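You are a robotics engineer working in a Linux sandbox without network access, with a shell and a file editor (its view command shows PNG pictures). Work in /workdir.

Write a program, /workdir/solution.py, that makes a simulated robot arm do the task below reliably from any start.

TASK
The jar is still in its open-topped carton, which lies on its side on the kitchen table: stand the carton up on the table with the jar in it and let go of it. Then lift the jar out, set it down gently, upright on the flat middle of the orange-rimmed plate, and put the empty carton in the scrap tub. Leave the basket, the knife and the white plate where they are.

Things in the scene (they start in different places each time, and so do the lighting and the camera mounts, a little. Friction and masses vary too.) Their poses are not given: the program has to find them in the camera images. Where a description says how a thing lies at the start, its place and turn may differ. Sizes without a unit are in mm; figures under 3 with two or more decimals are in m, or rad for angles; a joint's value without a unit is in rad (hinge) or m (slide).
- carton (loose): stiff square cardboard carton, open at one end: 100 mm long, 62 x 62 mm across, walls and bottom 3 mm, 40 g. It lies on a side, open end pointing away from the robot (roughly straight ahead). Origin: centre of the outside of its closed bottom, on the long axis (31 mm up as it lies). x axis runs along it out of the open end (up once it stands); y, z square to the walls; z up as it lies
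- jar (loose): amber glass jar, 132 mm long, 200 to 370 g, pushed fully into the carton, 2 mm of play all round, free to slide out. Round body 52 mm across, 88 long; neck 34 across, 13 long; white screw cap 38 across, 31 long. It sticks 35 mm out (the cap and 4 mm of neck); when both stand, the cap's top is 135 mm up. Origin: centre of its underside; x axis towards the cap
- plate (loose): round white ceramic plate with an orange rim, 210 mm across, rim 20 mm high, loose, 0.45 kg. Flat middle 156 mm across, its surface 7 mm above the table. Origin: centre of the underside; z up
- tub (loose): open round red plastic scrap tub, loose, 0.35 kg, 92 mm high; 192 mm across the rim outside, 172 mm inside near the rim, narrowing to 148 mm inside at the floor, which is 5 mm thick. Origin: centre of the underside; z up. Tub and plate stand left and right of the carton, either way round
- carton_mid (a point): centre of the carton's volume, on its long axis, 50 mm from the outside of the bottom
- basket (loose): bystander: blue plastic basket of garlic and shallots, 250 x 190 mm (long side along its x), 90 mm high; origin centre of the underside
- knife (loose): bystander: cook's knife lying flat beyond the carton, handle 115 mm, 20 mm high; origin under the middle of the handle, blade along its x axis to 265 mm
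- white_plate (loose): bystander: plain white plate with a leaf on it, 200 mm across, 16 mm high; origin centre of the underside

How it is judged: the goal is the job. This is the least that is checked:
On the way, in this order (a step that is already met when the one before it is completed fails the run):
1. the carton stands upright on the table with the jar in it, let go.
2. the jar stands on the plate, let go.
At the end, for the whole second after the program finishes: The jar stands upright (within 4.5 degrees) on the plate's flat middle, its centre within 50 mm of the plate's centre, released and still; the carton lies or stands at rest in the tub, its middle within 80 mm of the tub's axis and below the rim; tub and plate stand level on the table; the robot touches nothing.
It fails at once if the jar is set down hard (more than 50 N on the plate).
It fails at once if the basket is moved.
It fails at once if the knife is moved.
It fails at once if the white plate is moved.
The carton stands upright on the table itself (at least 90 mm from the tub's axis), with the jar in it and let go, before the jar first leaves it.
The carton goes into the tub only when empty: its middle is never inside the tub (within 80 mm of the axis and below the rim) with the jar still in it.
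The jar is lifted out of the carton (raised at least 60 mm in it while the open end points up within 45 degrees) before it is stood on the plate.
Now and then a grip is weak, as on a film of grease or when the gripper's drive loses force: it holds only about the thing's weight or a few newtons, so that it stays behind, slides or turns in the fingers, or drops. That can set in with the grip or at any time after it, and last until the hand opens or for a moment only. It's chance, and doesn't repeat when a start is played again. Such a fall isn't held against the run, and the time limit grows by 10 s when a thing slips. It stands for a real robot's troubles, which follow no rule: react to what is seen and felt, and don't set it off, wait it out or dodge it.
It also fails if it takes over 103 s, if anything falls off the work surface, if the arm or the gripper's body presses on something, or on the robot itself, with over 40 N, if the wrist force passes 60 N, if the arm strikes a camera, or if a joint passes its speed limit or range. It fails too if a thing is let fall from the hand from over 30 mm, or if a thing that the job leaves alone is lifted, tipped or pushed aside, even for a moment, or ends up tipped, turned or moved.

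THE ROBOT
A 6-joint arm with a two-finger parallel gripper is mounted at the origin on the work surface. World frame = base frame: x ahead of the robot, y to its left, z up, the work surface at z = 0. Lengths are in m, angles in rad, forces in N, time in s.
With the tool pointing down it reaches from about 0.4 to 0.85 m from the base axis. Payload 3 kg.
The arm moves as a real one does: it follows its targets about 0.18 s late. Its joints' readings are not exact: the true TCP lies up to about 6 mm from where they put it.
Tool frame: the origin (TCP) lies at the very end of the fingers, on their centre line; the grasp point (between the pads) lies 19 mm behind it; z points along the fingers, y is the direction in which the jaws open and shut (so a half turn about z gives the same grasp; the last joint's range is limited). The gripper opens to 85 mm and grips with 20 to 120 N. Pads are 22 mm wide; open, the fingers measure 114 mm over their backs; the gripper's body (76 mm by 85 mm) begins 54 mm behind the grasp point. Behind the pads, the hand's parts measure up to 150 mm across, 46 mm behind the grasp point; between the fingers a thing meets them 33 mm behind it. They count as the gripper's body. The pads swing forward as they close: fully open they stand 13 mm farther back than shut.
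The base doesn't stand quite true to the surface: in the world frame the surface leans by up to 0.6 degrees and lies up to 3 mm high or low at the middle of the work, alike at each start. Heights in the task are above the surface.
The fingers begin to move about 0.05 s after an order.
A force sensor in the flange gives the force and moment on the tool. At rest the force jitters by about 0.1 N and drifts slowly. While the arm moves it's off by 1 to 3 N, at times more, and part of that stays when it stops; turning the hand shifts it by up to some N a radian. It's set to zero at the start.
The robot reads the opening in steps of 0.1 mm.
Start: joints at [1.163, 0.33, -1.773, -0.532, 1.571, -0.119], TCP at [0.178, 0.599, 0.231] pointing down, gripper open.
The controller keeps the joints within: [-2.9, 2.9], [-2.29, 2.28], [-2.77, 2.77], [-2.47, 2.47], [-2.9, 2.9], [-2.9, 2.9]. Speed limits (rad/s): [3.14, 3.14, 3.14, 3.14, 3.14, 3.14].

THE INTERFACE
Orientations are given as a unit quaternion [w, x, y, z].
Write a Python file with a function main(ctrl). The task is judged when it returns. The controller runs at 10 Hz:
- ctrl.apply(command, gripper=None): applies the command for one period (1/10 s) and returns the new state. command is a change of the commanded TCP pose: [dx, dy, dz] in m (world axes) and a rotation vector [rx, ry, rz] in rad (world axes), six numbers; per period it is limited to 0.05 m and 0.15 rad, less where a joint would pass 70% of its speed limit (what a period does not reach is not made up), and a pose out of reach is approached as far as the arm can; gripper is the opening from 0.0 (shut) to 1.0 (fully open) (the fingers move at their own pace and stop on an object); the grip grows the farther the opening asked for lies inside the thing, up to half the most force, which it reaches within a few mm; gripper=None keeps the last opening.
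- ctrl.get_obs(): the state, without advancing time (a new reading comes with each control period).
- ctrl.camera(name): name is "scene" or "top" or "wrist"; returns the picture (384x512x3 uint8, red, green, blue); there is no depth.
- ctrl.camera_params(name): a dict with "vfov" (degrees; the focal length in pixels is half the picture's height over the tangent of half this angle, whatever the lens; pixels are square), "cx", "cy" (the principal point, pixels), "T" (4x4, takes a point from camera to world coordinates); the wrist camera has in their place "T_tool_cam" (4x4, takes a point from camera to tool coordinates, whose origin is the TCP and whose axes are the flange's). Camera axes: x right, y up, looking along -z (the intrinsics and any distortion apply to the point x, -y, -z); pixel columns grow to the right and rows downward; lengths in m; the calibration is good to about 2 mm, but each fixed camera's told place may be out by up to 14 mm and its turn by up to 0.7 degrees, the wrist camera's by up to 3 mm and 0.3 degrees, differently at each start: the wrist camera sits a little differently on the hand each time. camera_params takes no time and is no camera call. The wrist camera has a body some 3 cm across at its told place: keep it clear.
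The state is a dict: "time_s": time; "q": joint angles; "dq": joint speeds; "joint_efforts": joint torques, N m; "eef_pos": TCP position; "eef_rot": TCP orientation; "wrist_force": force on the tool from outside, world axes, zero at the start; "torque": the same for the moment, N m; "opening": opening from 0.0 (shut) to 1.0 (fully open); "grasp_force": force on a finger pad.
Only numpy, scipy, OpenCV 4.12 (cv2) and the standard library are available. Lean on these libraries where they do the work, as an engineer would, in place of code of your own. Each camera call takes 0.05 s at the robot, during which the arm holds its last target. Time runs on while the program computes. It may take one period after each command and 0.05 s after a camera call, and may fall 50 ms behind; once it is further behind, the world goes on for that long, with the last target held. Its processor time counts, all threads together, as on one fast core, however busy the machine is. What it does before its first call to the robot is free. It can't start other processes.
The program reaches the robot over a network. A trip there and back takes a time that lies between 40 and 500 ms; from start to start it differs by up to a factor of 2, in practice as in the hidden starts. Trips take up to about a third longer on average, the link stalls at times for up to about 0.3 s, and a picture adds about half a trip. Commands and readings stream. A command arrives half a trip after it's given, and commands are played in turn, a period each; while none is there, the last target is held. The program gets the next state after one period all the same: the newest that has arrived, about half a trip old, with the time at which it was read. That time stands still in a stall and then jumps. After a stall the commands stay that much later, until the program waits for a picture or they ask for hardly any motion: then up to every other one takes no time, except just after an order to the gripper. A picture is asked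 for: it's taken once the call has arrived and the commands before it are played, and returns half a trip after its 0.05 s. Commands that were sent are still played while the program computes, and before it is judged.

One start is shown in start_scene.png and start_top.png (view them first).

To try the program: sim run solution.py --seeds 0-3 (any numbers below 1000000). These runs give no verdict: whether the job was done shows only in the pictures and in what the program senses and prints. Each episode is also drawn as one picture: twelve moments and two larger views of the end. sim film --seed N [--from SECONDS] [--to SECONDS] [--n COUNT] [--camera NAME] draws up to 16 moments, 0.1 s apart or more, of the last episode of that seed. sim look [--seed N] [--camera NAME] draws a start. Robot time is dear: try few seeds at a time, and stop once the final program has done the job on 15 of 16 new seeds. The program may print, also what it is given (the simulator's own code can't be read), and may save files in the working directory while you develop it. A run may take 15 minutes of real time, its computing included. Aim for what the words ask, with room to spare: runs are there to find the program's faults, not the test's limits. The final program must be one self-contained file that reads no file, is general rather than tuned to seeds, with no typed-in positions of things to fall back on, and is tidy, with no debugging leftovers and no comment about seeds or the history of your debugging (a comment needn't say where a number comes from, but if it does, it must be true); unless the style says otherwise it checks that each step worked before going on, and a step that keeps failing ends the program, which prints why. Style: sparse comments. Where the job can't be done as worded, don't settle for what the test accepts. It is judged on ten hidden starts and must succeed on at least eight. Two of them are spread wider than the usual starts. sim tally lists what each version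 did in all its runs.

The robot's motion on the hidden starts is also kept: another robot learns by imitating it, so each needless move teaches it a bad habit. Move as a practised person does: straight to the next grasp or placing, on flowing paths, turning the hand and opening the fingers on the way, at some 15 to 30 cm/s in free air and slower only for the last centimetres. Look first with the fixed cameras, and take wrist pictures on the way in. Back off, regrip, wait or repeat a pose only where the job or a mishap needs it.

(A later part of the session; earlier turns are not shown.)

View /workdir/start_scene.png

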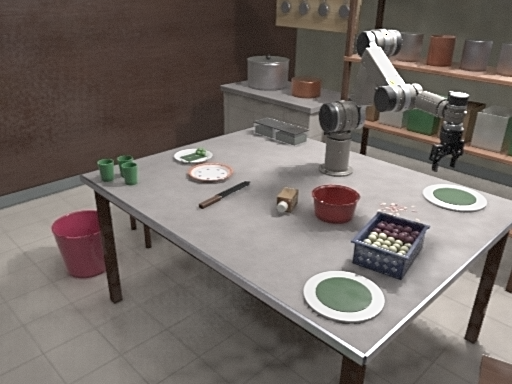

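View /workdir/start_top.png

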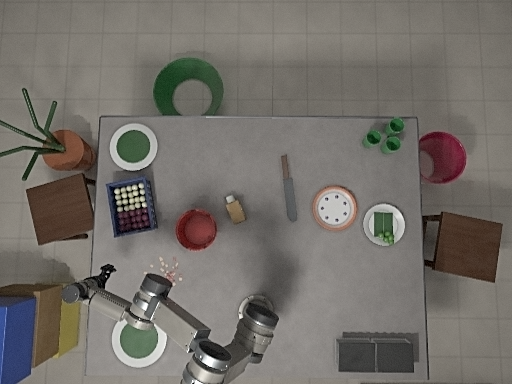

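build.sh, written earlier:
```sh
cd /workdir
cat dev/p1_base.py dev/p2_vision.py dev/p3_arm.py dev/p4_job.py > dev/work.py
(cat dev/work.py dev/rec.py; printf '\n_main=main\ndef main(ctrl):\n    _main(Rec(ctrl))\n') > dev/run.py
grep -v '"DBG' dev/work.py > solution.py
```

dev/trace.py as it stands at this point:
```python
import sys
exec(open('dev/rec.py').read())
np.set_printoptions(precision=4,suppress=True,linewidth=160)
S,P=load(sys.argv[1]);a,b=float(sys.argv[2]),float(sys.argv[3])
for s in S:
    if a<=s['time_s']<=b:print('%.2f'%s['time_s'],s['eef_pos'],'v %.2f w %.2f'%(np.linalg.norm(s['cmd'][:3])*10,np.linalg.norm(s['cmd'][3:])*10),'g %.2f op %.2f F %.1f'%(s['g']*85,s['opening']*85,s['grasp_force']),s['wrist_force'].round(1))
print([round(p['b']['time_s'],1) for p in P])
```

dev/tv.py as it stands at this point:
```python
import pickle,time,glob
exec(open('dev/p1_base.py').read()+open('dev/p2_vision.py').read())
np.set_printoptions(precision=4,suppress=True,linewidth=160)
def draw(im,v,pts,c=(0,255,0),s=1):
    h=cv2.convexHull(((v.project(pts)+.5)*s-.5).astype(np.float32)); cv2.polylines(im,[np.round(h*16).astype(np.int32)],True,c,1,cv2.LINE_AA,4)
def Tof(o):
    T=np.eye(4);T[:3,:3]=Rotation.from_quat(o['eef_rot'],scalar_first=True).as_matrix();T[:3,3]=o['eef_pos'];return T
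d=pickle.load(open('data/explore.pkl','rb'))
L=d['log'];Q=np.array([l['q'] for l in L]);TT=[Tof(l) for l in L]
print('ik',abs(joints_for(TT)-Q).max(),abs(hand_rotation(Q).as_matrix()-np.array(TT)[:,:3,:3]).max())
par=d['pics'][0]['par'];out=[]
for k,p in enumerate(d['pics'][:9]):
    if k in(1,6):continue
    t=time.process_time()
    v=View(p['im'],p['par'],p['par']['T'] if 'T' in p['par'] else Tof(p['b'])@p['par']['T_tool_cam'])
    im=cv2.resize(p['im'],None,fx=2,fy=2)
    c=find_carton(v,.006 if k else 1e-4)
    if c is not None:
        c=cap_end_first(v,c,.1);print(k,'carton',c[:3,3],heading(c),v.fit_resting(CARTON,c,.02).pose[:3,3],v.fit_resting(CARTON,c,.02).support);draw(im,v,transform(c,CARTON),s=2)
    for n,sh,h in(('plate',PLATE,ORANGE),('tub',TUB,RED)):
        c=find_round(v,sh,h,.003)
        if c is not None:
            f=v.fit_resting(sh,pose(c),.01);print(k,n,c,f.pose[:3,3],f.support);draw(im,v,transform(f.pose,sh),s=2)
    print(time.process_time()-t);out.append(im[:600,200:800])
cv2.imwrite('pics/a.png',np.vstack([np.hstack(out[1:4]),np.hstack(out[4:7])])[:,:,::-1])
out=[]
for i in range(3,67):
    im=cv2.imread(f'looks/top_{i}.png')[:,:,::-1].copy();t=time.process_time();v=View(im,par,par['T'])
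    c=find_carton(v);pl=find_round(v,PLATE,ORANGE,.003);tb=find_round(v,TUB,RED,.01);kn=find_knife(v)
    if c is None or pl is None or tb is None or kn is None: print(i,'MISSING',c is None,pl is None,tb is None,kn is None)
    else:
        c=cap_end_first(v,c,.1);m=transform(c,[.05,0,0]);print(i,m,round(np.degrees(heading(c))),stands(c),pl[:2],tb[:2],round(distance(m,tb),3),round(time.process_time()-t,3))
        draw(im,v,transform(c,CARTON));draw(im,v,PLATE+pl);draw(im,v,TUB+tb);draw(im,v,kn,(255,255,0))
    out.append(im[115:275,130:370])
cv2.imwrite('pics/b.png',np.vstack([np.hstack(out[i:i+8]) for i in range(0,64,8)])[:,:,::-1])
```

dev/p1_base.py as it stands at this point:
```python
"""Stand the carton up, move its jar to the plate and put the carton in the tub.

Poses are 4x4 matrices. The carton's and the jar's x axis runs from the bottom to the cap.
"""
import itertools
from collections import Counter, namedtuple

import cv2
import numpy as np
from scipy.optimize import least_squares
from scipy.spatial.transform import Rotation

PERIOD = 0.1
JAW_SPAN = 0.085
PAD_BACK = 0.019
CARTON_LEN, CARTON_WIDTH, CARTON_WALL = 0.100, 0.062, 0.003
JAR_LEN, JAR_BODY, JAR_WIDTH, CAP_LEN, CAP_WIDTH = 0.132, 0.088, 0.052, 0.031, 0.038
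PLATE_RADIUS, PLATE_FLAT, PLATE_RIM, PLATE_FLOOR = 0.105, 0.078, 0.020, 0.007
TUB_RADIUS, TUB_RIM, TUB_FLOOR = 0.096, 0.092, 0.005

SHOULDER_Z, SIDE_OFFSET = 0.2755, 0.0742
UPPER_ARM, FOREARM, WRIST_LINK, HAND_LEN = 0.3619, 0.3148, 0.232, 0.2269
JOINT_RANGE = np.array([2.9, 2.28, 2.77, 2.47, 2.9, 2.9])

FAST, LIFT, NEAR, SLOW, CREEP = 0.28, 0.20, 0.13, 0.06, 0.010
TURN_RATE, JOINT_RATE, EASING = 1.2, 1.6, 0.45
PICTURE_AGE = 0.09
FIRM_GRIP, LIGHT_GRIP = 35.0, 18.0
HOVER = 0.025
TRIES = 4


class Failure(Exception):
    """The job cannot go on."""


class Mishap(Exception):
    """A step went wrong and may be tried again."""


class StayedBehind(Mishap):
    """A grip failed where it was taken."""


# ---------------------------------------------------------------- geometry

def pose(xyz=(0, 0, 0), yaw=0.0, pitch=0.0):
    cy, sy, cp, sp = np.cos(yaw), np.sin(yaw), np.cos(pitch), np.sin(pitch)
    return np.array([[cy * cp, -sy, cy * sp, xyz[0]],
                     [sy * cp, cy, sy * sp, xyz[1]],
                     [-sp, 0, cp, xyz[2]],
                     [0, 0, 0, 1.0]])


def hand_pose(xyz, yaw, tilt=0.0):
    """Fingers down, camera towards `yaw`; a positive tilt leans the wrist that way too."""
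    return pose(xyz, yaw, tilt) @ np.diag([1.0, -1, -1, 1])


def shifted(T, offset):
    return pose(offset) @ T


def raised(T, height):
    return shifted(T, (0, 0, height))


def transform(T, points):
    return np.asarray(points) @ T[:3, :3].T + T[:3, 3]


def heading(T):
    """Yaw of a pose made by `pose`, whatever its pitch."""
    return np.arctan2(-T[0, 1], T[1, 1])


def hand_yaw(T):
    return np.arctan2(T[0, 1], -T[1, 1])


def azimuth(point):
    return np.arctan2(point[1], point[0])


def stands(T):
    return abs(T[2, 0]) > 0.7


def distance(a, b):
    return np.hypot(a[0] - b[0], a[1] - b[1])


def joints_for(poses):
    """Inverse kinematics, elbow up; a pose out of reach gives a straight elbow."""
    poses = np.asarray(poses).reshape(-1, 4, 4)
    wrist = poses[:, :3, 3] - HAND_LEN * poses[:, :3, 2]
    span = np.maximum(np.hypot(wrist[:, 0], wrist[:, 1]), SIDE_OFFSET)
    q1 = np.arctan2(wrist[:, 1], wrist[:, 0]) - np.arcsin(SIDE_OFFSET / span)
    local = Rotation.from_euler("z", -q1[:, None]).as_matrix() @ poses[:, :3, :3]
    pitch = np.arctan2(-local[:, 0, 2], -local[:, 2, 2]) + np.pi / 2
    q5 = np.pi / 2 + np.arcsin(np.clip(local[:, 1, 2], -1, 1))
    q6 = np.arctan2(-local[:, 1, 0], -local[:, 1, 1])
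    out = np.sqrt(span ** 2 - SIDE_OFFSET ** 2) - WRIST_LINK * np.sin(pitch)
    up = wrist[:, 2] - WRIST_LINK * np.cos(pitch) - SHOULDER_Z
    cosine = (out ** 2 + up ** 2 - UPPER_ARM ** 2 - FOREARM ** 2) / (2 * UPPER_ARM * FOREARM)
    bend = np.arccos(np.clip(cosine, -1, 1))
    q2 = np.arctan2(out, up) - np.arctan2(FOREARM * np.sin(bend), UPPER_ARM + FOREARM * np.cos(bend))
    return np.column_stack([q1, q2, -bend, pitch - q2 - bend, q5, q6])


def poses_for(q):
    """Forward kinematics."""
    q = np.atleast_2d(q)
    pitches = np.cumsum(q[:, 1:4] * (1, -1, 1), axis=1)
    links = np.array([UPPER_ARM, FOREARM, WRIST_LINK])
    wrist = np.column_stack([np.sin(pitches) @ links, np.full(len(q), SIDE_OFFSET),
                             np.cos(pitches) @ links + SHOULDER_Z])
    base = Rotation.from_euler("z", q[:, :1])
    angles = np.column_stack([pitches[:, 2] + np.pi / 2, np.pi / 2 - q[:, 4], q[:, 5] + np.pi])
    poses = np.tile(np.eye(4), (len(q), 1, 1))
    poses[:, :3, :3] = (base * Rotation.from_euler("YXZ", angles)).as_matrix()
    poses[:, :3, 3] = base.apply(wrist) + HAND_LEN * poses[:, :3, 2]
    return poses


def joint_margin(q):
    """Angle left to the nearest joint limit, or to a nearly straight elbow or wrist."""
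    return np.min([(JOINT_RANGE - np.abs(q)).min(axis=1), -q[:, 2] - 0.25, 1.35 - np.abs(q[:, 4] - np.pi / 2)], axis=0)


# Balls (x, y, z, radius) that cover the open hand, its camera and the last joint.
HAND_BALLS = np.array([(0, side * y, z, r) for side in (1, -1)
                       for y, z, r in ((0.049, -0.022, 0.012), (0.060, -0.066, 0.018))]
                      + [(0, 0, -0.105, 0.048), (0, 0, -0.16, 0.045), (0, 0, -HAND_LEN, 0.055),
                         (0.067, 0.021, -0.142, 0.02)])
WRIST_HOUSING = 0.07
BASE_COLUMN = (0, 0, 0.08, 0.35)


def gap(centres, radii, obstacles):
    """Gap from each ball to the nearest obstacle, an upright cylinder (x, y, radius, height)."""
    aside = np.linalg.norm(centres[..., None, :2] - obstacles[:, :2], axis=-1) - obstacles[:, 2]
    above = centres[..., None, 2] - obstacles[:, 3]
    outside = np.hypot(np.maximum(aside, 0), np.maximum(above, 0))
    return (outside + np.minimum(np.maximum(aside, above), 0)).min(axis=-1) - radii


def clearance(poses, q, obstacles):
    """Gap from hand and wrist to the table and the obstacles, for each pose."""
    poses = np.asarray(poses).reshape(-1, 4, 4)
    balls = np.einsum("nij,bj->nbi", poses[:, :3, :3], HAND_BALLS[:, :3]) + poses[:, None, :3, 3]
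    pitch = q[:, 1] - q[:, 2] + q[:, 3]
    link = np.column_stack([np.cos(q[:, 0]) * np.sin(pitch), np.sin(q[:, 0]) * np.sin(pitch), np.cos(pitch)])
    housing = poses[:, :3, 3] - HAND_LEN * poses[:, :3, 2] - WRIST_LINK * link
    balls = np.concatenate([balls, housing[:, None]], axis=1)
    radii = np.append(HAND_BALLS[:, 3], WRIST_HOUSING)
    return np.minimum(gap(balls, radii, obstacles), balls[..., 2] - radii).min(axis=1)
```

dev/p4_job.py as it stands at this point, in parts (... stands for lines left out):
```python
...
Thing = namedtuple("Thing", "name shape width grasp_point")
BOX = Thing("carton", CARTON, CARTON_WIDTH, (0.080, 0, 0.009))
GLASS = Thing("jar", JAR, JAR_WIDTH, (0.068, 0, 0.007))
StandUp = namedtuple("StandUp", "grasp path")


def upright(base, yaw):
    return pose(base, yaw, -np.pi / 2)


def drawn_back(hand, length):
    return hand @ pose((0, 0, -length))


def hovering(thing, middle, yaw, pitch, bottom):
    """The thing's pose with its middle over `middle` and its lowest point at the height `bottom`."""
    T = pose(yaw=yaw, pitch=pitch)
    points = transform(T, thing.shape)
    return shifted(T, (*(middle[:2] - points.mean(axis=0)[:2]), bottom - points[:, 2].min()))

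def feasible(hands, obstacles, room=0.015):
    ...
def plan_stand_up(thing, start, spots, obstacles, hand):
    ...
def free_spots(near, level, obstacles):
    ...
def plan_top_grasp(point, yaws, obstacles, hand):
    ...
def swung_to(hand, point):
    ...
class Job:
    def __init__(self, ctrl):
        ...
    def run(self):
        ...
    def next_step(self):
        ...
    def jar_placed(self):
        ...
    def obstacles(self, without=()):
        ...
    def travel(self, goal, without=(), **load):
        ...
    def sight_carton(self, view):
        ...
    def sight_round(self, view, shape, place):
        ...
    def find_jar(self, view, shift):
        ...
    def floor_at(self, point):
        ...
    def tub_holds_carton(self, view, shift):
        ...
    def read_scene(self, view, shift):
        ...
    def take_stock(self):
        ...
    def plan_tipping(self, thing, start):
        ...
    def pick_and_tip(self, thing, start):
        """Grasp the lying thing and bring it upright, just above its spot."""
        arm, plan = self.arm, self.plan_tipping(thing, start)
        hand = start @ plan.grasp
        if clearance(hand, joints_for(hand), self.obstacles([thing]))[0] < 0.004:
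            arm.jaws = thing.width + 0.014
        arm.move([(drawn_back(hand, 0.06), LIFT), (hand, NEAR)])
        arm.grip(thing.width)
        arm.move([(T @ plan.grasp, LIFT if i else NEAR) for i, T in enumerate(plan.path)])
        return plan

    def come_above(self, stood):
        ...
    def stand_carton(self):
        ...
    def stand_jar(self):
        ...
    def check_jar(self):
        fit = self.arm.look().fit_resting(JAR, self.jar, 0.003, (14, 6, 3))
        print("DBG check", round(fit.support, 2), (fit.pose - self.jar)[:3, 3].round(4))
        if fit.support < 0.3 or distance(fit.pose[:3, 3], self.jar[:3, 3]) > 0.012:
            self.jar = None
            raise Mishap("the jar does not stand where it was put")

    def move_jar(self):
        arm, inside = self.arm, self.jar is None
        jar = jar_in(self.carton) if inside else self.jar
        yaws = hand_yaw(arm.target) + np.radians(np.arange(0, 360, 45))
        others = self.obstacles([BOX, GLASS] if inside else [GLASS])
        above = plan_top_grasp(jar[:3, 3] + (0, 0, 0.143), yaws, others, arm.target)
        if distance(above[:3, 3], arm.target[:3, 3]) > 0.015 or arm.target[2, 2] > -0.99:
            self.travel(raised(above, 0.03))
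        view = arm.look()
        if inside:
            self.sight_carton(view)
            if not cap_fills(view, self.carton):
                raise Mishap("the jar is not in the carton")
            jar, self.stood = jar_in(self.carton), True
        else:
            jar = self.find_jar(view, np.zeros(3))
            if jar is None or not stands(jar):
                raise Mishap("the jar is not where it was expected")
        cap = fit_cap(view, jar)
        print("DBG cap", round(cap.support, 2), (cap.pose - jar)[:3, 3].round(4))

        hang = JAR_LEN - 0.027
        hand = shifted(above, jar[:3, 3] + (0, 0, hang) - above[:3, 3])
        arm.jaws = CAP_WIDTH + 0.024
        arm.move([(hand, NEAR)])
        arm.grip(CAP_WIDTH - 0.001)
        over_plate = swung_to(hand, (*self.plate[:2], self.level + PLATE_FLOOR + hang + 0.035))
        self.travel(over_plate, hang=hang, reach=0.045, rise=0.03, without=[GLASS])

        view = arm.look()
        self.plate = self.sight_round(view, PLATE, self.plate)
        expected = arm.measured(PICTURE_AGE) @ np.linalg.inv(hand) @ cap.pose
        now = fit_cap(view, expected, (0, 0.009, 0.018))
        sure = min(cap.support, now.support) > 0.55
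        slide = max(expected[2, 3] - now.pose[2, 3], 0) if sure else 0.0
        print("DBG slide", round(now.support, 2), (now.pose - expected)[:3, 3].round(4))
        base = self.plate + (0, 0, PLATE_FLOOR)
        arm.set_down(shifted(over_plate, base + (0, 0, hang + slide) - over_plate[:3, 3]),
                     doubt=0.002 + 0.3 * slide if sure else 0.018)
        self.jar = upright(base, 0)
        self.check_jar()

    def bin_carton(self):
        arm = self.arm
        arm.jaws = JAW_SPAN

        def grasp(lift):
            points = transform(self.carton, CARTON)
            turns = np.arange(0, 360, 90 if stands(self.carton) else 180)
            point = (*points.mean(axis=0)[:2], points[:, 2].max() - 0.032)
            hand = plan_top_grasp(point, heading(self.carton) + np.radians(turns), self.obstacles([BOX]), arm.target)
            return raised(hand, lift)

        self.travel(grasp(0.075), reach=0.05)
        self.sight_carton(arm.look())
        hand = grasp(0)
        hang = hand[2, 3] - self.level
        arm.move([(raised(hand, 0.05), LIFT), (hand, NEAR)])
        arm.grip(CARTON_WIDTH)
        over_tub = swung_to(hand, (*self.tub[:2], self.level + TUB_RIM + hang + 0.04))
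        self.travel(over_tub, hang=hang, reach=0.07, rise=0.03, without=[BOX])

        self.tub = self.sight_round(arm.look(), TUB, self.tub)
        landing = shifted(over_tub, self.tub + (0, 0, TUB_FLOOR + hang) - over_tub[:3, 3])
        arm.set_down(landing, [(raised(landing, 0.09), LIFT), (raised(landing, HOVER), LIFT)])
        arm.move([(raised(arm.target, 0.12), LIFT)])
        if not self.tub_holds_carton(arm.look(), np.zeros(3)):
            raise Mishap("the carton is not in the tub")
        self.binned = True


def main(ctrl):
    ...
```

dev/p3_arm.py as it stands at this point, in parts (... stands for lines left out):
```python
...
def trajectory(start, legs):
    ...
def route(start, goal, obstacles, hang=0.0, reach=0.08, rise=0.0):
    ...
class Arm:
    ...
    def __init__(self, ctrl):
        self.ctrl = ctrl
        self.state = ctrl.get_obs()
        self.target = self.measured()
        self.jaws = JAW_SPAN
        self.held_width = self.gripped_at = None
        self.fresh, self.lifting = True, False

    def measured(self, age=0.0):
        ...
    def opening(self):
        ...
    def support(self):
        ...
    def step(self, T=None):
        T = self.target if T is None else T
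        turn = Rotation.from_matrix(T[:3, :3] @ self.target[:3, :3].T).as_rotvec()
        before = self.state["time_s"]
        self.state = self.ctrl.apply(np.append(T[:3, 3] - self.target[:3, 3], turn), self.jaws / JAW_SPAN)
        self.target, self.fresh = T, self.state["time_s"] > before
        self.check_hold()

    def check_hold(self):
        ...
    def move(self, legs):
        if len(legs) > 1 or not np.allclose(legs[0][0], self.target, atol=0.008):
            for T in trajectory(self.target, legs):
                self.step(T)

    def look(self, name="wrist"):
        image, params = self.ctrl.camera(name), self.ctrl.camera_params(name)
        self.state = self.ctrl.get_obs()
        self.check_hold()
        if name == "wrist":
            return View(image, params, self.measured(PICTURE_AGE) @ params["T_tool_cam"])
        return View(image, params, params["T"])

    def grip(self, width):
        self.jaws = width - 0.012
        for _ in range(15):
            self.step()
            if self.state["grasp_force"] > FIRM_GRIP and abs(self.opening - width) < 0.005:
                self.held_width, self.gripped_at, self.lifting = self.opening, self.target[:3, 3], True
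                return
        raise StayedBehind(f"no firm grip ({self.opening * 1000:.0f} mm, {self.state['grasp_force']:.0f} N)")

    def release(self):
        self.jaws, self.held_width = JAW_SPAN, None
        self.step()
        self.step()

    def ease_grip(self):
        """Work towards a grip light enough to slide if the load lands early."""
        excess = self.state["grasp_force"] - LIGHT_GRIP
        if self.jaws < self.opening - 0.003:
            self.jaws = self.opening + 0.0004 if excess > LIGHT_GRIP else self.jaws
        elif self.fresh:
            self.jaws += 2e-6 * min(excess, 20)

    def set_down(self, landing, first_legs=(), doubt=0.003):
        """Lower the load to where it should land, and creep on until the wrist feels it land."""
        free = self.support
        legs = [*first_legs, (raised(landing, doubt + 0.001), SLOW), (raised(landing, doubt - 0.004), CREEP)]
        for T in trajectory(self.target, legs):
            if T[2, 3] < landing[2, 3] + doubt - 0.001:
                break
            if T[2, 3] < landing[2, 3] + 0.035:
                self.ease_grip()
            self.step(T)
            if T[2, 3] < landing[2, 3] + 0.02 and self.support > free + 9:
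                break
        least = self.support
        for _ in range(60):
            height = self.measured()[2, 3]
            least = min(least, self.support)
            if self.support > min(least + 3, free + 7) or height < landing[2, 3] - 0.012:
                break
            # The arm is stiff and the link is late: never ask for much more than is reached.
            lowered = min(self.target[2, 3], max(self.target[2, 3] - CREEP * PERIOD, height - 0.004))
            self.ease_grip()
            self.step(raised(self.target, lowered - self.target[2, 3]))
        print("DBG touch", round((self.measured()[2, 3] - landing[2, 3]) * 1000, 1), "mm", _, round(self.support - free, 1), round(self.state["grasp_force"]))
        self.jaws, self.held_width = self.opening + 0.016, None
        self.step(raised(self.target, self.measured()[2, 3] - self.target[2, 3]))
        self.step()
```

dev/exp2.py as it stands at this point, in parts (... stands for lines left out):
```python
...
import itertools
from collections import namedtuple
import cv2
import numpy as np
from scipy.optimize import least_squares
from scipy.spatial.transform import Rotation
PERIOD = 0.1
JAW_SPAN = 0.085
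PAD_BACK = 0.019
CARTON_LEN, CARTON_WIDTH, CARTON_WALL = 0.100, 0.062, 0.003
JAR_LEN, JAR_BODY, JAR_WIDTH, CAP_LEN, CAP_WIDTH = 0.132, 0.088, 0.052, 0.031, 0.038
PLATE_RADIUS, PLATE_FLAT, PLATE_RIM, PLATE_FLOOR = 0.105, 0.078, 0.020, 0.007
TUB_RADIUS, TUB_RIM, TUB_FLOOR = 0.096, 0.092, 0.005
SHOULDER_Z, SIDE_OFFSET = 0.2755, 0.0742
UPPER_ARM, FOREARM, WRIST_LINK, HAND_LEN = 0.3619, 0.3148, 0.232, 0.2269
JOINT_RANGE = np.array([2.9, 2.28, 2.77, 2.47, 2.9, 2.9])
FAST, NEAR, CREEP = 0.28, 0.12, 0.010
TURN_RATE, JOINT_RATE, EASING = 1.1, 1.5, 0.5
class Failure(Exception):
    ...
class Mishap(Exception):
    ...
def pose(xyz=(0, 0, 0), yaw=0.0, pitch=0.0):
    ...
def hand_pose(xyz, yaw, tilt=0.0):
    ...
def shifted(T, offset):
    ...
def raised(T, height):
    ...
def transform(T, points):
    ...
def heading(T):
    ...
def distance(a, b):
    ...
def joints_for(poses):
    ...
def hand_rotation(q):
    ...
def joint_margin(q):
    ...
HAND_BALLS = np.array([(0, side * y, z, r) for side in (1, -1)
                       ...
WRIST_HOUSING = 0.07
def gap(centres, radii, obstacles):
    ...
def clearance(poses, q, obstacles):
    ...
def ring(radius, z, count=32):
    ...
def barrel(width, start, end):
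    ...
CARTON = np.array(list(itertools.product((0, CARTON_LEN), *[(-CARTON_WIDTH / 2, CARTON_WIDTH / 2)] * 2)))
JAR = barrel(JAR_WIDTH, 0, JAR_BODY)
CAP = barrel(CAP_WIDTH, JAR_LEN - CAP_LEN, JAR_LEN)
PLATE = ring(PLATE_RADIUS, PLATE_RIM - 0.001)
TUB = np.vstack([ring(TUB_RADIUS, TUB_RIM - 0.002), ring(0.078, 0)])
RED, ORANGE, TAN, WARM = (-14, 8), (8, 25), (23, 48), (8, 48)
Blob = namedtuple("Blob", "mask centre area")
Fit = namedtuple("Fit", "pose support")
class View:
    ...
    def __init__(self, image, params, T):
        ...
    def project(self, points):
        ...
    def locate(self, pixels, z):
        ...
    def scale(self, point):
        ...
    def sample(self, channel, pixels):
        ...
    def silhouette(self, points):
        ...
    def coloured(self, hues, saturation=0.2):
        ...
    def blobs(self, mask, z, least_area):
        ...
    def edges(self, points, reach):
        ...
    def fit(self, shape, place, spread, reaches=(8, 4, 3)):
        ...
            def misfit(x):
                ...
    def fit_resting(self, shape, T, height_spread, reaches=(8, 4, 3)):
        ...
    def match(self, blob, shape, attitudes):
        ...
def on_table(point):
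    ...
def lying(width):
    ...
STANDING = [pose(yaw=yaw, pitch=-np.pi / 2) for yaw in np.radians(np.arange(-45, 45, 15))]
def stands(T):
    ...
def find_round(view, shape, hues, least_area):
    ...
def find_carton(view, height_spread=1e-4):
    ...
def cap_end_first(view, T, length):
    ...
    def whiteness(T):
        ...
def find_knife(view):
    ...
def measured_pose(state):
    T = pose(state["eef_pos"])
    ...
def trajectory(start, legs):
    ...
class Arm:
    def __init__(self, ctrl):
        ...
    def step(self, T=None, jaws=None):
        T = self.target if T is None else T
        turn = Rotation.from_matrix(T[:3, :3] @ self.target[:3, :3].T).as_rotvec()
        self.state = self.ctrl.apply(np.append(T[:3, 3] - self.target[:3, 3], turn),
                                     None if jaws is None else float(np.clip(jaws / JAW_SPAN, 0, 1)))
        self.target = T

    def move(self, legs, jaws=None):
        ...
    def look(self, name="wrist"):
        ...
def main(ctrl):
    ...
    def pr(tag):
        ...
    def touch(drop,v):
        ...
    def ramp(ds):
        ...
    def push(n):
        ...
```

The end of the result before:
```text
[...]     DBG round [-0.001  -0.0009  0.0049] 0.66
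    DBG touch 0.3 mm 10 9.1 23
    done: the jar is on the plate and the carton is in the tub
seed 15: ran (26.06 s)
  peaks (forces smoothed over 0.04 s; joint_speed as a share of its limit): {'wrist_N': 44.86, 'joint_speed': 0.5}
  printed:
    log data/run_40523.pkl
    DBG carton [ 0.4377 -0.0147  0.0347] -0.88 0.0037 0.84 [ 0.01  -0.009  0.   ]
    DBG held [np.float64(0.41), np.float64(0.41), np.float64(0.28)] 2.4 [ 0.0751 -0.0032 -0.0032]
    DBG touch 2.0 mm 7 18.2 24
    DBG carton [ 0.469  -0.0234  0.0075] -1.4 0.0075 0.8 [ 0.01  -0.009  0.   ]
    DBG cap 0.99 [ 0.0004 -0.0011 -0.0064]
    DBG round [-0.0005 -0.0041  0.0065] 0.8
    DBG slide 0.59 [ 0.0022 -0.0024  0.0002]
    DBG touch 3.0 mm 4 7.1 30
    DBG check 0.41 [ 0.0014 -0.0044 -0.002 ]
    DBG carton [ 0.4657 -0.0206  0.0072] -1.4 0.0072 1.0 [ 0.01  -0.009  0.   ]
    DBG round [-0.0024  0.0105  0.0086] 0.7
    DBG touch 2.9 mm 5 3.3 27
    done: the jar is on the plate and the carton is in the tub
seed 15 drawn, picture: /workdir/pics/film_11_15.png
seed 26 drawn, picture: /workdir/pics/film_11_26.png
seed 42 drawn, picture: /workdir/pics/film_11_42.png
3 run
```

```bash
cd /workdir; cat > dev/peaks.py <<'E'
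import sys
exec(open('dev/rec.py').read())
for f in sys.argv[1:]:
    S,P=load(f);F=np.array([s['wrist_force'] for s in S]);n=np.linalg.norm(F,axis=1)
    print(f,[(round(S[i]['time_s'],1),int(n[i])) for i in range(1,len(S)-1) if n[i]>14 and n[i]>=n[i-1] and n[i]>n[i+1]], 'dips',[(round(s['time_s'],1),int(s['grasp_force'])) for a,s in zip(S,S[1:]) if a['grasp_force']>45 and s['grasp_force']<40 and s['g']<s['opening']-.05])
E
python3 dev/peaks.py data/run_{42261,40498,40523,43083,40190}.pkl; python3 dev/trace.py data/run_42261.pkl 3.8 13.5;python3 dev/trace.py data/run_40498.pkl 12 15.5
```

```text
data/run_42261.pkl [(5.4, 46), (12.2, 18), (21.5, 21), (25.3, 24)] dips []
data/run_40498.pkl [(9.5, 17), (23.4, 14), (27.9, 20)] dips [(12.6, 10)]
data/run_40523.pkl [(5.2, 45), (8.9, 36), (11.8, 23), (12.0, 19), (12.2, 19), (19.7, 32)] dips []
data/run_43083.pkl [(9.6, 14), (24.8, 21), (29.1, 15)] dips []
data/run_40190.pkl [(26.2, 15), (29.9, 16)] dips [(12.3, 27), (16.8, 18)]
3.85 [ 0.5422 -0.1066  0.1124] v 0.01 w 0.00 g 85.00 op 85.03 F 0.0 [-1.6  0.1  0.1]
3.94 [ 0.5431 -0.1079  0.1114] v 0.08 w 0.01 g 85.00 op 85.03 F 0.0 [-1.1  0.1  0.6]
4.05 [ 0.543  -0.1088  0.1099] v 0.15 w 0.02 g 85.00 op 85.03 F 0.0 [-0.7  0.7  0.3]
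4.14 [ 0.543  -0.1104  0.1079] v 0.17 w 0.02 g 85.00 op 85.03 F 0.0 [-0.4 -0.1  1.6]
4.24 [ 0.5407 -0.1131  0.099 ] v 0.14 w 0.01 g 85.00 op 85.03 F 0.0 [-0.2  0.4  0. ]
4.35 [ 0.535  -0.1162  0.086 ] v 0.13 w 0.00 g 85.00 op 85.03 F 0.0 [-1.2  0.   1.7]
4.45 [ 0.5285 -0.1184  0.0741] v 0.13 w 0.00 g 85.00 op 85.03 F 0.0 [-0.6 -1.8  0.8]
4.55 [ 0.521  -0.1198  0.0628] v 0.10 w 0.00 g 85.00 op 85.03 F 0.0 [-0.9 -0.2  1.9]
4.64 [ 0.5136 -0.1205  0.0528] v 0.05 w 0.00 g 85.00 op 85.03 F 0.0 [-1.  -0.2  0.7]
4.74 [ 0.5062 -0.121   0.0435] v 0.01 w 0.00 g 85.00 op 85.03 F 0.0 [-2.3 -0.5  0.2]
4.85 [ 0.5    -0.1214  0.036 ] v 0.00 w 0.00 g 50.00 op 85.03 F 0.0 [-1.6  0.2  0. ]
4.95 [ 0.4964 -0.1214  0.0319] v 0.00 w 0.00 g 50.00 op 82.68 F 0.0 [-1.4 -0.4  0.5]
5.05 [ 0.4947 -0.1214  0.0299] v 0.00 w 0.00 g 50.00 op 69.41 F 1.2 [0.2 1.4 1.6]
5.15 [ 0.4948 -0.1214  0.0295] v 0.00 w 0.00 g 50.00 op 60.96 F 63.1 [-5.1  2.8 26.2]
5.25 [ 0.4948 -0.1214  0.0295] v 0.01 w 0.00 g 50.00 op 60.96 F 64.0 [-7.8  4.6 40.9]
5.35 [ 0.4948 -0.1214  0.0295] v 0.05 w 0.00 g 50.00 op 60.96 F 64.3 [-8.7  5.1 45. ]
5.44 [ 0.4948 -0.1214  0.0295] v 0.10 w 0.09 g 50.00 op 60.96 F 64.3 [-8.8  5.3 45.6]
5.54 [ 0.4948 -0.1214  0.0297] v 0.10 w 0.43 g 50.00 op 60.96 F 65.1 [-0.5  0.1 -1.2]
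5.64 [ 0.4945 -0.1213  0.0337] v 0.09 w 0.87 g 50.00 op 60.96 F 65.4 [-1.1 -0.1 -4.9]
5.75 [ 0.4918 -0.1205  0.0429] v 0.08 w 1.06 g 50.00 op 60.96 F 65.4 [-2.5 -0.  -4.4]
5.85 [ 0.4926 -0.1207  0.0514] v 0.07 w 1.07 g 50.00 op 60.96 F 65.4 [-1.  -1.2 -3.6]
5.94 [ 0.4941 -0.1193  0.0577] v 0.07 w 1.07 g 50.00 op 60.96 F 65.4 [-1.5 -0.6 -3.9]
6.04 [ 0.496  -0.1164  0.0636] v 0.07 w 1.07 g 50.00 op 60.96 F 65.4 [-0.5 -0.8 -3.9]
6.12 [ 0.4976 -0.1127  0.068 ] v 0.06 w 1.07 g 50.00 op 60.96 F 65.5 [-0.5 -0.6 -5.7]
6.25 [ 0.5002 -0.1048  0.074 ] v 0.06 w 1.09 g 50.00 op 60.96 F 65.5 [-0.3  1.5 -3.4]
6.35 [ 0.5018 -0.0992  0.0783] v 0.05 w 1.13 g 50.00 op 60.96 F 65.5 [ 1.8 -0.5 -3.4]
6.45 [ 0.503  -0.0946  0.0823] v 0.05 w 1.17 g 50.00 op 60.96 F 65.7 [ 0.2  0.6 -4.2]
6.55 [ 0.5054 -0.0907  0.0892] v 0.05 w 1.19 g 50.00 op 60.96 F 65.6 [ 0.2  0.6 -2.3]
6.65 [ 0.5065 -0.0866  0.0928] v 0.04 w 1.19 g 50.00 op 60.96 F 65.6 [-0.1 -1.5 -3.5]
6.74 [ 0.5072 -0.0827  0.095 ] v 0.04 w 1.19 g 50.00 op 60.96 F 65.6 [-1.3 -0.4 -3.4]
6.83 [ 0.5077 -0.0789  0.0966] v 0.04 w 1.19 g 50.00 op 60.96 F 65.6 [ 1.5  0.5 -4.5]
6.94 [ 0.5082 -0.0745  0.0979] v 0.03 w 1.17 g 50.00 op 60.96 F 65.6 [ 0.9  0.4 -3.7]
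7.05 [ 0.5086 -0.0702  0.0982] v 0.03 w 0.93 g 50.00 op 60.96 F 65.6 [ 2.4 -1.  -2.8]
7.15 [ 0.5089 -0.0664  0.0978] v 0.01 w 0.45 g 50.00 op 60.96 F 65.6 [ 2.1  0.1 -2.3]
7.25 [ 0.5091 -0.0633  0.0971] v 0.00 w 0.08 g 50.00 op 60.96 F 65.6 [ 0.4  0.4 -3.5]
7.58 [ 0.5093 -0.0594  0.0966] v 0.00 w 0.00 g 61.36 op 60.96 F 65.6 [ 0.8  0.6 -3.1]
7.67 [ 0.5092 -0.0588  0.0964] v 0.02 w 0.00 g 61.40 op 60.96 F 65.6 [ 1.1  0.7 -2.8]
7.78 [ 0.5091 -0.0584  0.0959] v 0.04 w 0.00 g 61.44 op 61.42 F 20.7 [ 0.7  0.8 -2.9]
7.88 [ 0.5087 -0.0578  0.0945] v 0.06 w 0.00 g 61.44 op 61.54 F 18.7 [ 1.3  1.2 -2.5]
7.97 [ 0.5079 -0.0572  0.092 ] v 0.04 w 0.00 g 61.44 op 61.54 F 17.9 [ 0.7  1.  -3.3]
8.08 [ 0.5085 -0.0575  0.088 ] v 0.02 w 0.00 g 61.44 op 61.54 F 17.6 [ 1.2  1.1 -2.5]
8.18 [ 0.5093 -0.0579  0.0839] v 0.01 w 0.00 g 61.44 op 61.54 F 17.6 [ 0.4  0.7 -2.6]
8.28 [ 0.5097 -0.0582  0.0805] v 0.00 w 0.00 g 61.44 op 61.54 F 17.6 [ 0.4  0.6 -2.6]
8.38 [ 0.51   -0.0584  0.0778] v 0.00 w 0.00 g 61.44 op 61.54 F 17.6 [ 0.2  1.3 -2.8]
8.48 [ 0.5102 -0.0585  0.0765] v 0.01 w 0.00 g 61.44 op 61.54 F 17.6 [ 0.4  1.  -2.4]
8.58 [ 0.5103 -0.0585  0.076 ] v 0.01 w 0.00 g 61.44 op 61.54 F 17.6 [ 0.7  1.  -2.4]
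8.67 [ 0.5104 -0.0586  0.0756] v 0.01 w 0.00 g 61.44 op 61.54 F 17.6 [ 0.7  1.1 -2.6]
8.78 [ 0.5104 -0.0586  0.0748] v 0.01 w 0.00 g 61.44 op 61.54 F 17.6 [ 0.9  0.6 -2.7]
8.88 [ 0.5104 -0.0586  0.0738] v 0.01 w 0.00 g 61.44 op 61.54 F 17.6 [ 0.7  0.7 -2.7]
8.97 [ 0.5104 -0.0586  0.0731] v 0.01 w 0.00 g 61.43 op 61.54 F 17.6 [ 0.7  1.2 -2.8]
9.08 [ 0.5106 -0.0585  0.0726] v 0.01 w 0.00 g 61.43 op 61.54 F 18.1 [-1.6  1.4  3.7]
9.18 [ 0.5109 -0.0583  0.0725] v 0.04 w 0.00 g 77.54 op 61.54 F 18.4 [-3.2  2.3 10.7]
9.28 [ 0.5111 -0.0583  0.0722] v 0.00 w 0.00 g 77.54 op 62.95 F 0.2 [ 0.2  0.9 -0.4]
9.38 [ 0.5111 -0.0582  0.0721] v 0.01 w 0.00 g 85.00 op 75.28 F 0.0 [0.5 0.6 1. ]
9.47 [ 0.5111 -0.0583  0.0721] v 0.07 w 0.00 g 85.00 op 77.52 F 0.0 [0.5 0.7 0.4]
9.58 [ 0.5115 -0.0586  0.0734] v 0.13 w 0.14 g 85.00 op 85.03 F 0.0 [0.9 1.4 0.2]
9.68 [ 0.5115 -0.059   0.0769] v 0.12 w 0.55 g 85.00 op 85.03 F 0.0 [ 0.6  1.3 -0.5]
9.78 [ 0.5105 -0.0596  0.0834] v 0.08 w 0.99 g 85.00 op 85.03 F 0.0 [ 0.1  1.8 -0.1]
9.88 [ 0.5093 -0.0633  0.0941] v 0.06 w 1.18 g 85.00 op 85.03 F 0.0 [ 0.8  1.  -1.1]
9.96 [ 0.5086 -0.0667  0.101 ] v 0.06 w 1.18 g 85.00 op 85.03 F 0.0 [ 0.3  0.6 -0.1]
10.07 [ 0.5053 -0.0663  0.1078] v 0.06 w 1.18 g 85.00 op 85.03 F 0.0 [ 0.2  0.4 -0.1]
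10.18 [ 0.505  -0.0661  0.1135] v 0.06 w 1.17 g 85.00 op 85.03 F 0.0 [ 1.8 -0.6  0.5]
10.28 [ 0.5046 -0.0657  0.1194] v 0.06 w 1.13 g 85.00 op 85.03 F 0.0 [ 1.8 -0.2 -1.1]
10.38 [ 0.5042 -0.0652  0.1249] v 0.04 w 0.87 g 85.00 op 85.03 F 0.0 [ 1.2 -2.  -0.3]
10.47 [ 0.5039 -0.0649  0.1301] v 0.02 w 0.41 g 85.00 op 85.03 F 0.0 [ 1.6 -1.1  1.5]
10.58 [ 0.5036 -0.0646  0.1361] v 0.00 w 0.08 g 85.00 op 85.03 F 0.0 [ 0.3 -0.3 -0.4]
10.92 [ 0.5041 -0.0638  0.146 ] v 0.01 w 0.00 g 62.00 op 85.03 F 0.0 [-0.6 -0.3  0.1]
11.02 [ 0.5048 -0.0633  0.1471] v 0.05 w 0.00 g 62.00 op 80.57 F 0.0 [-0.5  0.5 -0.3]
11.12 [ 0.505  -0.0629  0.1474] v 0.11 w 0.00 g 62.00 op 67.18 F 0.0 [ 0.2 -0.1 -0.8]
11.21 [ 0.5056 -0.0627  0.1468] v 0.11 w 0.00 g 62.00 op 62.01 F 0.0 [-0.5  0.1 -0.6]
11.32 [ 0.509  -0.0634  0.1423] v 0.05 w 0.00 g 62.00 op 62.01 F 0.0 [ 0.4 -1.4  0.3]
11.42 [ 0.509  -0.0634  0.133 ] v 0.01 w 0.00 g 62.00 op 62.01 F 0.0 [-0.5 -1.4 -0.6]
11.51 [ 0.5088 -0.0633  0.1257] v 0.00 w 0.00 g 25.00 op 62.01 F 0.0 [ 0.2 -0.9  0.2]
11.62 [ 0.5076 -0.063   0.1195] v 0.00 w 0.00 g 25.00 op 57.31 F 0.0 [-0.2  0.   0.6]
11.72 [ 0.5068 -0.0628  0.1165] v 0.00 w 0.00 g 25.00 op 42.63 F 0.0 [0.3 0.2 0.2]
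11.81 [ 0.5072 -0.0628  0.1162] v 0.00 w 0.00 g 25.00 op 36.06 F 59.8 [-3.3  1.4 12.7]
11.86 [ 0.5074 -0.0628  0.1162] v 0.01 w 0.00 g 25.00 op 36.06 F 60.2 [-5.1  2.2 16.2]
11.86 [ 0.5074 -0.0628  0.1162] v 0.07 w 0.00 g 25.00 op 36.06 F 60.2 [-5.1  2.2 16.2]
12.12 [ 0.5076 -0.0629  0.1161] v 0.16 w 0.00 g 25.00 op 36.06 F 60.4 [-6.2  1.8 17.4]
12.22 [ 0.5076 -0.0629  0.1161] v 0.20 w 0.00 g 25.00 op 36.06 F 60.4 [-6.1  1.7 17.5]
12.32 [ 0.5076 -0.0629  0.1162] v 0.20 w 0.00 g 25.00 op 36.06 F 60.3 [-5.6  1.8 15.2]
12.42 [ 0.5047 -0.0621  0.1174] v 0.20 w 0.00 g 25.00 op 35.94 F 60.2 [-0.1  0.  -4.4]
12.52 [ 0.5024 -0.0615  0.1258] v 0.20 w 0.00 g 25.00 op 35.94 F 60.2 [ 1.  -0.6 -4.3]
12.62 [ 0.503  -0.0616  0.1414] v 0.18 w 0.06 g 25.00 op 35.94 F 60.2 [-0.5 -1.3 -3.5]
12.71 [ 0.5035 -0.0618  0.1579] v 0.17 w 0.24 g 25.00 op 35.94 F 60.3 [-1.1 -1.6 -2.9]
12.82 [ 0.5039 -0.0619  0.1786] v 0.25 w 0.40 g 25.00 op 35.94 F 60.3 [-0.7  1.2 -4.2]
12.92 [ 0.5042 -0.0616  0.1979] v 0.28 w 0.46 g 25.00 op 35.94 F 60.3 [-0.1 -0.2 -4.5]
13.01 [ 0.5045 -0.0588  0.2142] v 0.28 w 0.45 g 25.00 op 35.94 F 60.3 [ 0.1 -1.  -2.7]
13.12 [ 0.505  -0.0485  0.2286] v 0.28 w 0.45 g 25.00 op 35.94 F 60.3 [ 0.4 -0.6 -1.9]
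13.21 [ 0.5056 -0.0325  0.2355] v 0.28 w 0.45 g 25.00 op 35.94 F 60.3 [ 1.3  0.5 -1.9]
13.31 [ 0.5065 -0.0096  0.2385] v 0.28 w 0.45 g 25.00 op 35.94 F 60.3 [ 0.   0.2 -4.1]
13.41 [0.5072 0.0161 0.2396] v 0.28 w 0.45 g 25.00 op 35.94 F 60.3 [ 0.8 -1.  -2.7]
[0.2, 3.8, 7.5, 10.8, 15.1, 17.3, 20.0, 23.1, 26.7]
12.05 [0.6474 0.0222 0.1224] v 0.00 w 0.00 g 25.00 op 62.01 F 0.0 [ 0.7 -1.6  0.4]
12.17 [0.6467 0.0222 0.1173] v 0.00 w 0.00 g 25.00 op 52.62 F 0.0 [ 0.2  0.4 -0.3]
12.25 [0.6465 0.0222 0.1158] v 0.00 w 0.00 g 25.00 op 40.17 F 0.0 [ 0.4 -0.2  0.5]
12.32 [0.6469 0.0221 0.1159] v 0.00 w 0.00 g 25.00 op 36.06 F 59.9 [-2.  -0.4  9.1]
12.45 [0.6471 0.0221 0.1158] v 0.01 w 0.00 g 25.00 op 36.06 F 60.1 [-3.8 -0.7 11.8]
12.57 [0.6468 0.0221 0.1152] v 0.07 w 0.00 g 25.00 op 37.47 F 10.4 [ 1.4 -0.4  1.5]
12.65 [0.6464 0.0221 0.1148] v 0.00 w 0.00 g 85.00 op 37.58 F 7.6 [ 1.1 -0.4  1.2]
12.76 [0.6464 0.0221 0.1148] v 0.00 w 0.00 g 85.00 op 37.58 F 7.4 [ 1.1 -0.4  1. ]
13.26 [0.6447 0.0223 0.121 ] v 0.00 w 0.00 g 25.00 op 85.03 F 0.0 [ 0.4 -0.2  0.1]
13.35 [0.6453 0.0222 0.1219] v 0.00 w 0.00 g 25.00 op 85.03 F 0.0 [ 0.1 -0.5  0.2]
13.46 [0.6456 0.0222 0.1224] v 0.00 w 0.00 g 25.00 op 73.99 F 0.0 [ 0.3 -0.1 -0.5]
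13.54 [0.6457 0.0222 0.1226] v 0.00 w 0.00 g 25.00 op 62.36 F 0.0 [ 0.5 -0.3 -0.5]
13.64 [0.6459 0.0222 0.1228] v 0.00 w 0.00 g 25.00 op 47.57 F 0.0 [ 0.  -0.4 -0.7]
13.74 [0.6462 0.0222 0.1233] v 0.00 w 0.00 g 25.00 op 35.59 F 60.1 [ 1.3 -0.4 -2.4]
13.86 [0.6462 0.0222 0.1233] v 0.01 w 0.00 g 25.00 op 35.59 F 60.1 [ 0.4 -0.3 -2.3]
13.95 [0.6462 0.0222 0.1233] v 0.07 w 0.00 g 25.00 op 35.59 F 60.1 [ 0.4 -0.4 -2.2]
14.05 [0.6462 0.0222 0.1233] v 0.15 w 0.00 g 25.00 op 35.59 F 60.1 [ 0.3 -0.2 -2.3]
14.15 [0.6454 0.0222 0.1237] v 0.19 w 0.00 g 25.00 op 35.59 F 60.1 [ 0.8 -0.6 -4.3]
14.26 [0.6456 0.0217 0.1295] v 0.20 w 0.00 g 25.00 op 35.59 F 60.2 [-0.2 -0.4 -4.6]
14.36 [0.646  0.0213 0.1407] v 0.20 w 0.00 g 25.00 op 35.59 F 60.1 [ 0.4  0.3 -4.3]
14.45 [0.6462 0.0212 0.1548] v 0.19 w 0.01 g 25.00 op 35.59 F 60.2 [ 1.8 -0.3 -4.6]
14.56 [0.6465 0.0212 0.1741] v 0.16 w 0.10 g 25.00 op 35.59 F 60.2 [-0.1 -0.5 -4.4]
14.65 [0.6466 0.0212 0.1914] v 0.19 w 0.27 g 25.00 op 35.59 F 60.2 [-0.   0.5 -4.4]
14.76 [0.6461 0.0212 0.2115] v 0.25 w 0.40 g 25.00 op 35.59 F 60.2 [ 1.3  0.7 -3.2]
14.86 [0.6439 0.0221 0.2276] v 0.27 w 0.42 g 25.00 op 35.59 F 60.2 [ 1.4 -0.9 -3.1]
14.92 [0.6411 0.0267 0.2346] v 0.27 w 0.41 g 25.00 op 35.59 F 60.2 [-0.1 -1.4 -4.3]
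15.06 [0.6325 0.0515 0.2477] v 0.27 w 0.40 g 25.00 op 35.59 F 60.2 [ 0.4  0.8 -0.5]
15.16 [0.6203 0.0732 0.246 ] v 0.27 w 0.40 g 25.00 op 35.59 F 60.2 [ 0.7  0.  -3.1]
15.25 [0.6095 0.0933 0.2415] v 0.27 w 0.40 g 25.00 op 35.59 F 60.2 [ 1.8 -0.8 -2. ]
15.36 [0.5976 0.1175 0.2339] v 0.27 w 0.40 g 25.00 op 35.59 F 60.2 [ 0.6  2.3 -2.9]
15.46 [0.5863 0.14   0.2246] v 0.27 w 0.40 g 25.00 op 35.59 F 60.2 [-0.3  0.5 -1.6]
[0.2, 4.0, 8.2, 11.3, 13.1, 16.2, 19.6, 21.6, 25.6, 29.3]
```

```bash
cd /workdir; python3 - <<'E'
exec(open('dev/ed.py').read())
ed('dev/p1_base.py',("0.06, 0.010","0.06, 0.008"),("35.0, 18.0","35.0, 15.0"),
("def transform(",'''def drawn_back(hand, length):
    return hand @ pose((0, 0, -length))


def transform('''))
s=open('dev/p3_arm.py').read()
a=s.index("    def grip(self")
s=s[:a]+'''    def grip(self, width):
        """Close on a thing and return the hand's pose. The hand gives way as the pads swing forward."""
        self.jaws = width - 0.012
        for count in range(15):
            self.step(drawn_back(self.target, 0.001 if count < 3 else 0))
            if self.state["grasp_force"] > FIRM_GRIP and abs(self.opening - width) < 0.005:
                self.held_width, self.gripped_at, self.lifting = self.opening, self.target[:3, 3], True
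                return self.measured()
        raise StayedBehind(f"no firm grip ({self.opening * 1000:.0f} mm, {self.state['grasp_force']:.0f} N)")

    def release(self):
        self.jaws, self.held_width = JAW_SPAN, None
        self.step()
        self.step()

    def ease_grip(self):
        """Work towards a grip light enough to slide if the load lands early."""
        force, now = self.state["grasp_force"], self.state["time_s"]
        if self.jaws < self.opening - 0.003:
            if force > FIRM_GRIP:
                self.jaws, self.eased_at = self.opening + 0.0004, now
        elif force < 50 and now > self.eased_at + 0.28:
            self.jaws, self.eased_at = self.jaws + min(1.3e-5 * (force - LIGHT_GRIP), 0.0003), now

    def set_down(self, landing, first_legs=(), doubt=0.004):
        """Lower the load to `doubt` above its landing, creep on until the wrist feels it land, and let go."""
        self.lifting, free = False, self.support
        legs = [*first_legs, (raised(landing, doubt + 0.001), SLOW), (raised(landing, doubt - 0.004), CREEP)]
        for T in trajectory(self.target, legs):
            above = T[2, 3] - landing[2, 3]
            if above < doubt - 0.001 or (above < 0.02 and self.support > free + 9):
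                break
            if above < 0.04:
                self.ease_grip()
            self.step(T)
        least = self.support
        for _ in range(70):
            height = self.measured()[2, 3]
            least = min(least, self.support)
            if self.support > min(least + 3, free + 7) or height < landing[2, 3] - 0.012:
                break
            # The arm is stiff and the link is late: never ask for much more than is reached.
            lowered = min(self.target[2, 3], max(self.target[2, 3] - CREEP * PERIOD, height - 0.0035))
            self.ease_grip()
            self.step(raised(self.target, lowered - self.target[2, 3]))
        print("DBG touch", round((self.measured()[2, 3] - landing[2, 3]) * 1000, 1), "mm", _, round(self.support - free, 1), round(self.state["grasp_force"]))
        self.jaws, self.held_width = self.opening + 0.016, None
        self.step(raised(self.target, self.measured()[2, 3] - self.target[2, 3]))
        self.step()


'''
open('dev/p3_arm.py','w').write(s)
ed('dev/p3_arm.py',("        self.fresh, self.lifting = True, False\n","        self.lifting, self.eased_at = False, 0.0\n"),
('''        before = self.state["time_s"]\n''',''),('''        self.target, self.fresh = T, self.state["time_s"] > before''','''        self.target = T'''),
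('''        if len(legs) > 1 or not np.allclose(legs[0][0], self.target, atol=0.008):
            for T in trajectory(self.target, legs):
                self.step(T)''','''        for T in trajectory(self.target, legs):
            self.step(T)'''))
ed('dev/p4_job.py',('''def drawn_back(hand, length):
    return hand @ pose((0, 0, -length))


''',''),
("(hand, NEAR)])\n        arm.grip(thing.width)","(drawn_back(hand, -0.001), NEAR)])\n        arm.grip(thing.width)"),
("""            self.travel(raised(above, 0.03))
""","""            self.travel(raised(above, 0.03))
        elif arm.target[2, 3] < above[2, 3] - 0.01:
            arm.move([(above, LIFT)])
"""),
("""        hang = JAR_LEN - 0.027
        hand = shifted(above, jar[:3, 3] + (0, 0, hang) - above[:3, 3])
        arm.jaws = CAP_WIDTH + 0.024
        arm.move([(hand, NEAR)])
        arm.grip(CAP_WIDTH - 0.001)
        over_plate = swung_to(hand,""","""        arm.jaws = CAP_WIDTH + 0.024
        arm.move([(shifted(above, jar[:3, 3] + (0, 0, JAR_LEN - 0.029) - above[:3, 3]), NEAR)])
        hand = arm.grip(CAP_WIDTH - 0.001)
        hang = hand[2, 3] - jar[2, 3]
        over_plate = swung_to(arm.target,"""),
("doubt=0.002 + 0.3 * slide if sure","doubt=0.004 if sure"),
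("""        hang = hand[2, 3] - self.level
        arm.move([(raised(hand, 0.05), LIFT), (hand, NEAR)])
        arm.grip(CARTON_WIDTH)
""","""        arm.move([(raised(hand, 0.05), LIFT), (hand, NEAR)])
        hang = arm.grip(CARTON_WIDTH)[2, 3] - self.level
"""),("points[:, 2].max() - 0.032","points[:, 2].max() - 0.034"),
("""        fit = self.arm.look().fit_resting(JAR, self.jar, 0.003, (14, 6, 3))
""","""        view = self.arm.look()
        fit = view.fit_resting(JAR, self.jar, 0.003, (14, 6, 3))
        fit = fit if fit.support > 0.4 else best_of([fit, fit_cap(view, self.jar)])
"""),
)
E
sh dev/build.sh; sim run dev/run.py --seeds 26,15,11,48 | tee out.txt; python3 dev/peaks.py $(grep -o 'data/run.*pkl' out.txt)
```

```text
seed 26: ran (29.09 s)
  peaks (forces smoothed over 0.04 s; joint_speed as a share of its limit): {'wrist_N': 28.93, 'joint_speed': 0.5}
  printed:
    log data/run_42261.pkl
    DBG carton [ 0.4258 -0.1251  0.0342] 0.05 0.0032 0.83 [ 0.02  -0.009  0.   ]
    DBG held [np.float64(0.51)] 3.0 [ 0.0698 -0.0007 -0.0062]
    DBG touch -0.6 mm 11 3.1 15
    DBG carton [ 0.505  -0.0627  0.0053] 0.84 0.0053 0.91 [ 0.02  -0.009  0.   ]
    DBG cap 0.92 [ 0.0013  0.0008 -0.0041]
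    DBG round [-0.0098  0.008   0.0063] 0.82
    DBG slide 0.86 [-0.0014  0.0002 -0.0007]
    DBG touch -0.1 mm 11 4.6 17
    DBG check 0.71 [ 0.0003  0.0031 -0.0011]
    DBG carton [ 0.5045 -0.0635  0.0052] 0.83 0.0052 1.0 [ 0.02  -0.009  0.   ]
    DBG round [-0.001  -0.0058  0.0052] 0.65
    DBG touch -1.0 mm 12 3.2 16
    done: the jar is on the plate and the carton is in the tub
seed 15: ran (27.47 s, 0.07 s of it while the program computed)
  peaks (forces smoothed over 0.04 s; joint_speed as a share of its limit): {'wrist_N': 39.38, 'joint_speed': 0.48}
  printed:
    log data/run_40523.pkl
    DBG carton [ 0.4383 -0.0153  0.0346] -0.89 0.0036 0.85 [ 0.011 -0.01   0.   ]
    DBG held [np.float64(0.4), np.float64(0.4), np.float64(0.26)] 2.6 [ 0.0758 -0.0032 -0.0033]
    DBG touch 2.1 mm 9 10.7 16
    DBG carton [ 0.4695 -0.0242  0.0075] -1.41 0.0075 0.8 [ 0.011 -0.01   0.   ]
    DBG cap 0.98 [ 0.0008 -0.0011 -0.0064]
    DBG round [-0.0005 -0.0042  0.0064] 0.81
    DBG slide 0.6 [ 0.0036 -0.0022  0.0005]
    DBG touch 0.8 mm 10 6.4 18
    DBG check 0.45 [ 0.0013 -0.0039 -0.0019]
    DBG carton [ 0.4663 -0.0212  0.0069] -1.4 0.0069 1.0 [ 0.011 -0.01   0.   ]
    DBG round [-0.0021  0.0128  0.009 ] 0.7
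    DBG touch -0.6 mm 12 3.8 16
    done: the jar is on the plate and the carton is in the tub
seed 11: ran (28.74 s, 0.06 s of it while the program computed)
  peaks (forces smoothed over 0.04 s; joint_speed as a share of its limit): {'wrist_N': 28.8, 'joint_speed': 0.51}
  printed:
    log data/run_39601.pkl
    DBG carton [ 0.413  -0.163   0.0325] -0.15 0.0015 0.79 [ 0.021 -0.008  0.   ]
    DBG held [np.float64(0.42), np.float64(0.42), np.float64(0.28)] 2.8 [ 0.0764  0.0009 -0.0076]
    DBG touch 1.2 mm 9 9.3 17
    DBG carton [ 0.4595 -0.1691  0.0034] 0.63 0.0034 0.91 [ 0.021 -0.008  0.   ]
    DBG cap 0.99 [ 0.0016  0.0002 -0.0049]
    DBG round [-0.0029  0.0039  0.0033] 0.8
    DBG slide 0.95 [ 0.0001  0.0002 -0.0007]
    DBG touch -1.0 mm 16 2.5 14
    DBG check 0.71 [ 0.0035 -0.0012 -0.0016]
    DBG carton [ 0.4608 -0.1627  0.0034] 0.64 0.0034 0.96 [ 0.021 -0.008  0.   ]
    DBG round [-0.0009  0.0161  0.0041] 0.71
    DBG touch 0.4 mm 11 15.2 16
    done: the jar is on the plate and the carton is in the tub
seed 48: ran (27.84 s, 0.06 s of it while the program computed)
  peaks (forces smoothed over 0.04 s; joint_speed as a share of its limit): {'wrist_N': 16.18, 'joint_speed': 0.53}
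  printed:
    log data/run_41561.pkl
    DBG carton [0.5404 0.0838 0.0304] 0.62 -0.0006 0.17 [-0.008  0.017 -0.   ]
    DBG held [np.float64(0.41), np.float64(0.41), np.float64(0.3)] 2.5 [ 0.071  -0.0019 -0.0069]
    DBG touch 6.0 mm 2 9.6 16
    DBG carton [0.5823 0.0512 0.0057] 0.88 0.0057 0.9 [-0.008  0.017 -0.   ]
    DBG cap 0.97 [-0.0013  0.0017 -0.0058]
    DBG round [ 0.0064 -0.0055  0.0043] 0.78
    DBG slide 0.61 [-0.0016  0.0019 -0.0038]
    DBG touch -3.7 mm 19 7.3 16
    DBG check 0.69 [ 0.0015  0.0004 -0.0022]
    DBG carton [0.5816 0.0569 0.0061] 0.89 0.0061 1.0 [-0.008  0.017 -0.   ]
    DBG round [-0.0067  0.0061  0.0042] 0.72
    DBG touch 1.7 mm 8 5.9 16
    done: the jar is on the plate and the carton is in the tub
seed 11 drawn, picture: /workdir/pics/film_15_11.png
seed 15 drawn, picture: /workdir/pics/film_15_15.png
seed 26 drawn, picture: /workdir/pics/film_15_26.png
seed 48 drawn, picture: /workdir/pics/film_15_48.png
4 run
data/run_42261.pkl [(5.1, 37), (5.4, 29), (21.9, 15), (26.4, 14)] dips []
data/run_40523.pkl [(5.1, 40), (5.4, 39), (9.2, 22), (12.0, 19), (12.3, 14)] dips []
data/run_39601.pkl [(5.4, 16), (9.3, 18), (21.1, 25), (26.0, 23)] dips []
data/run_41561.pkl [] dips []
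```

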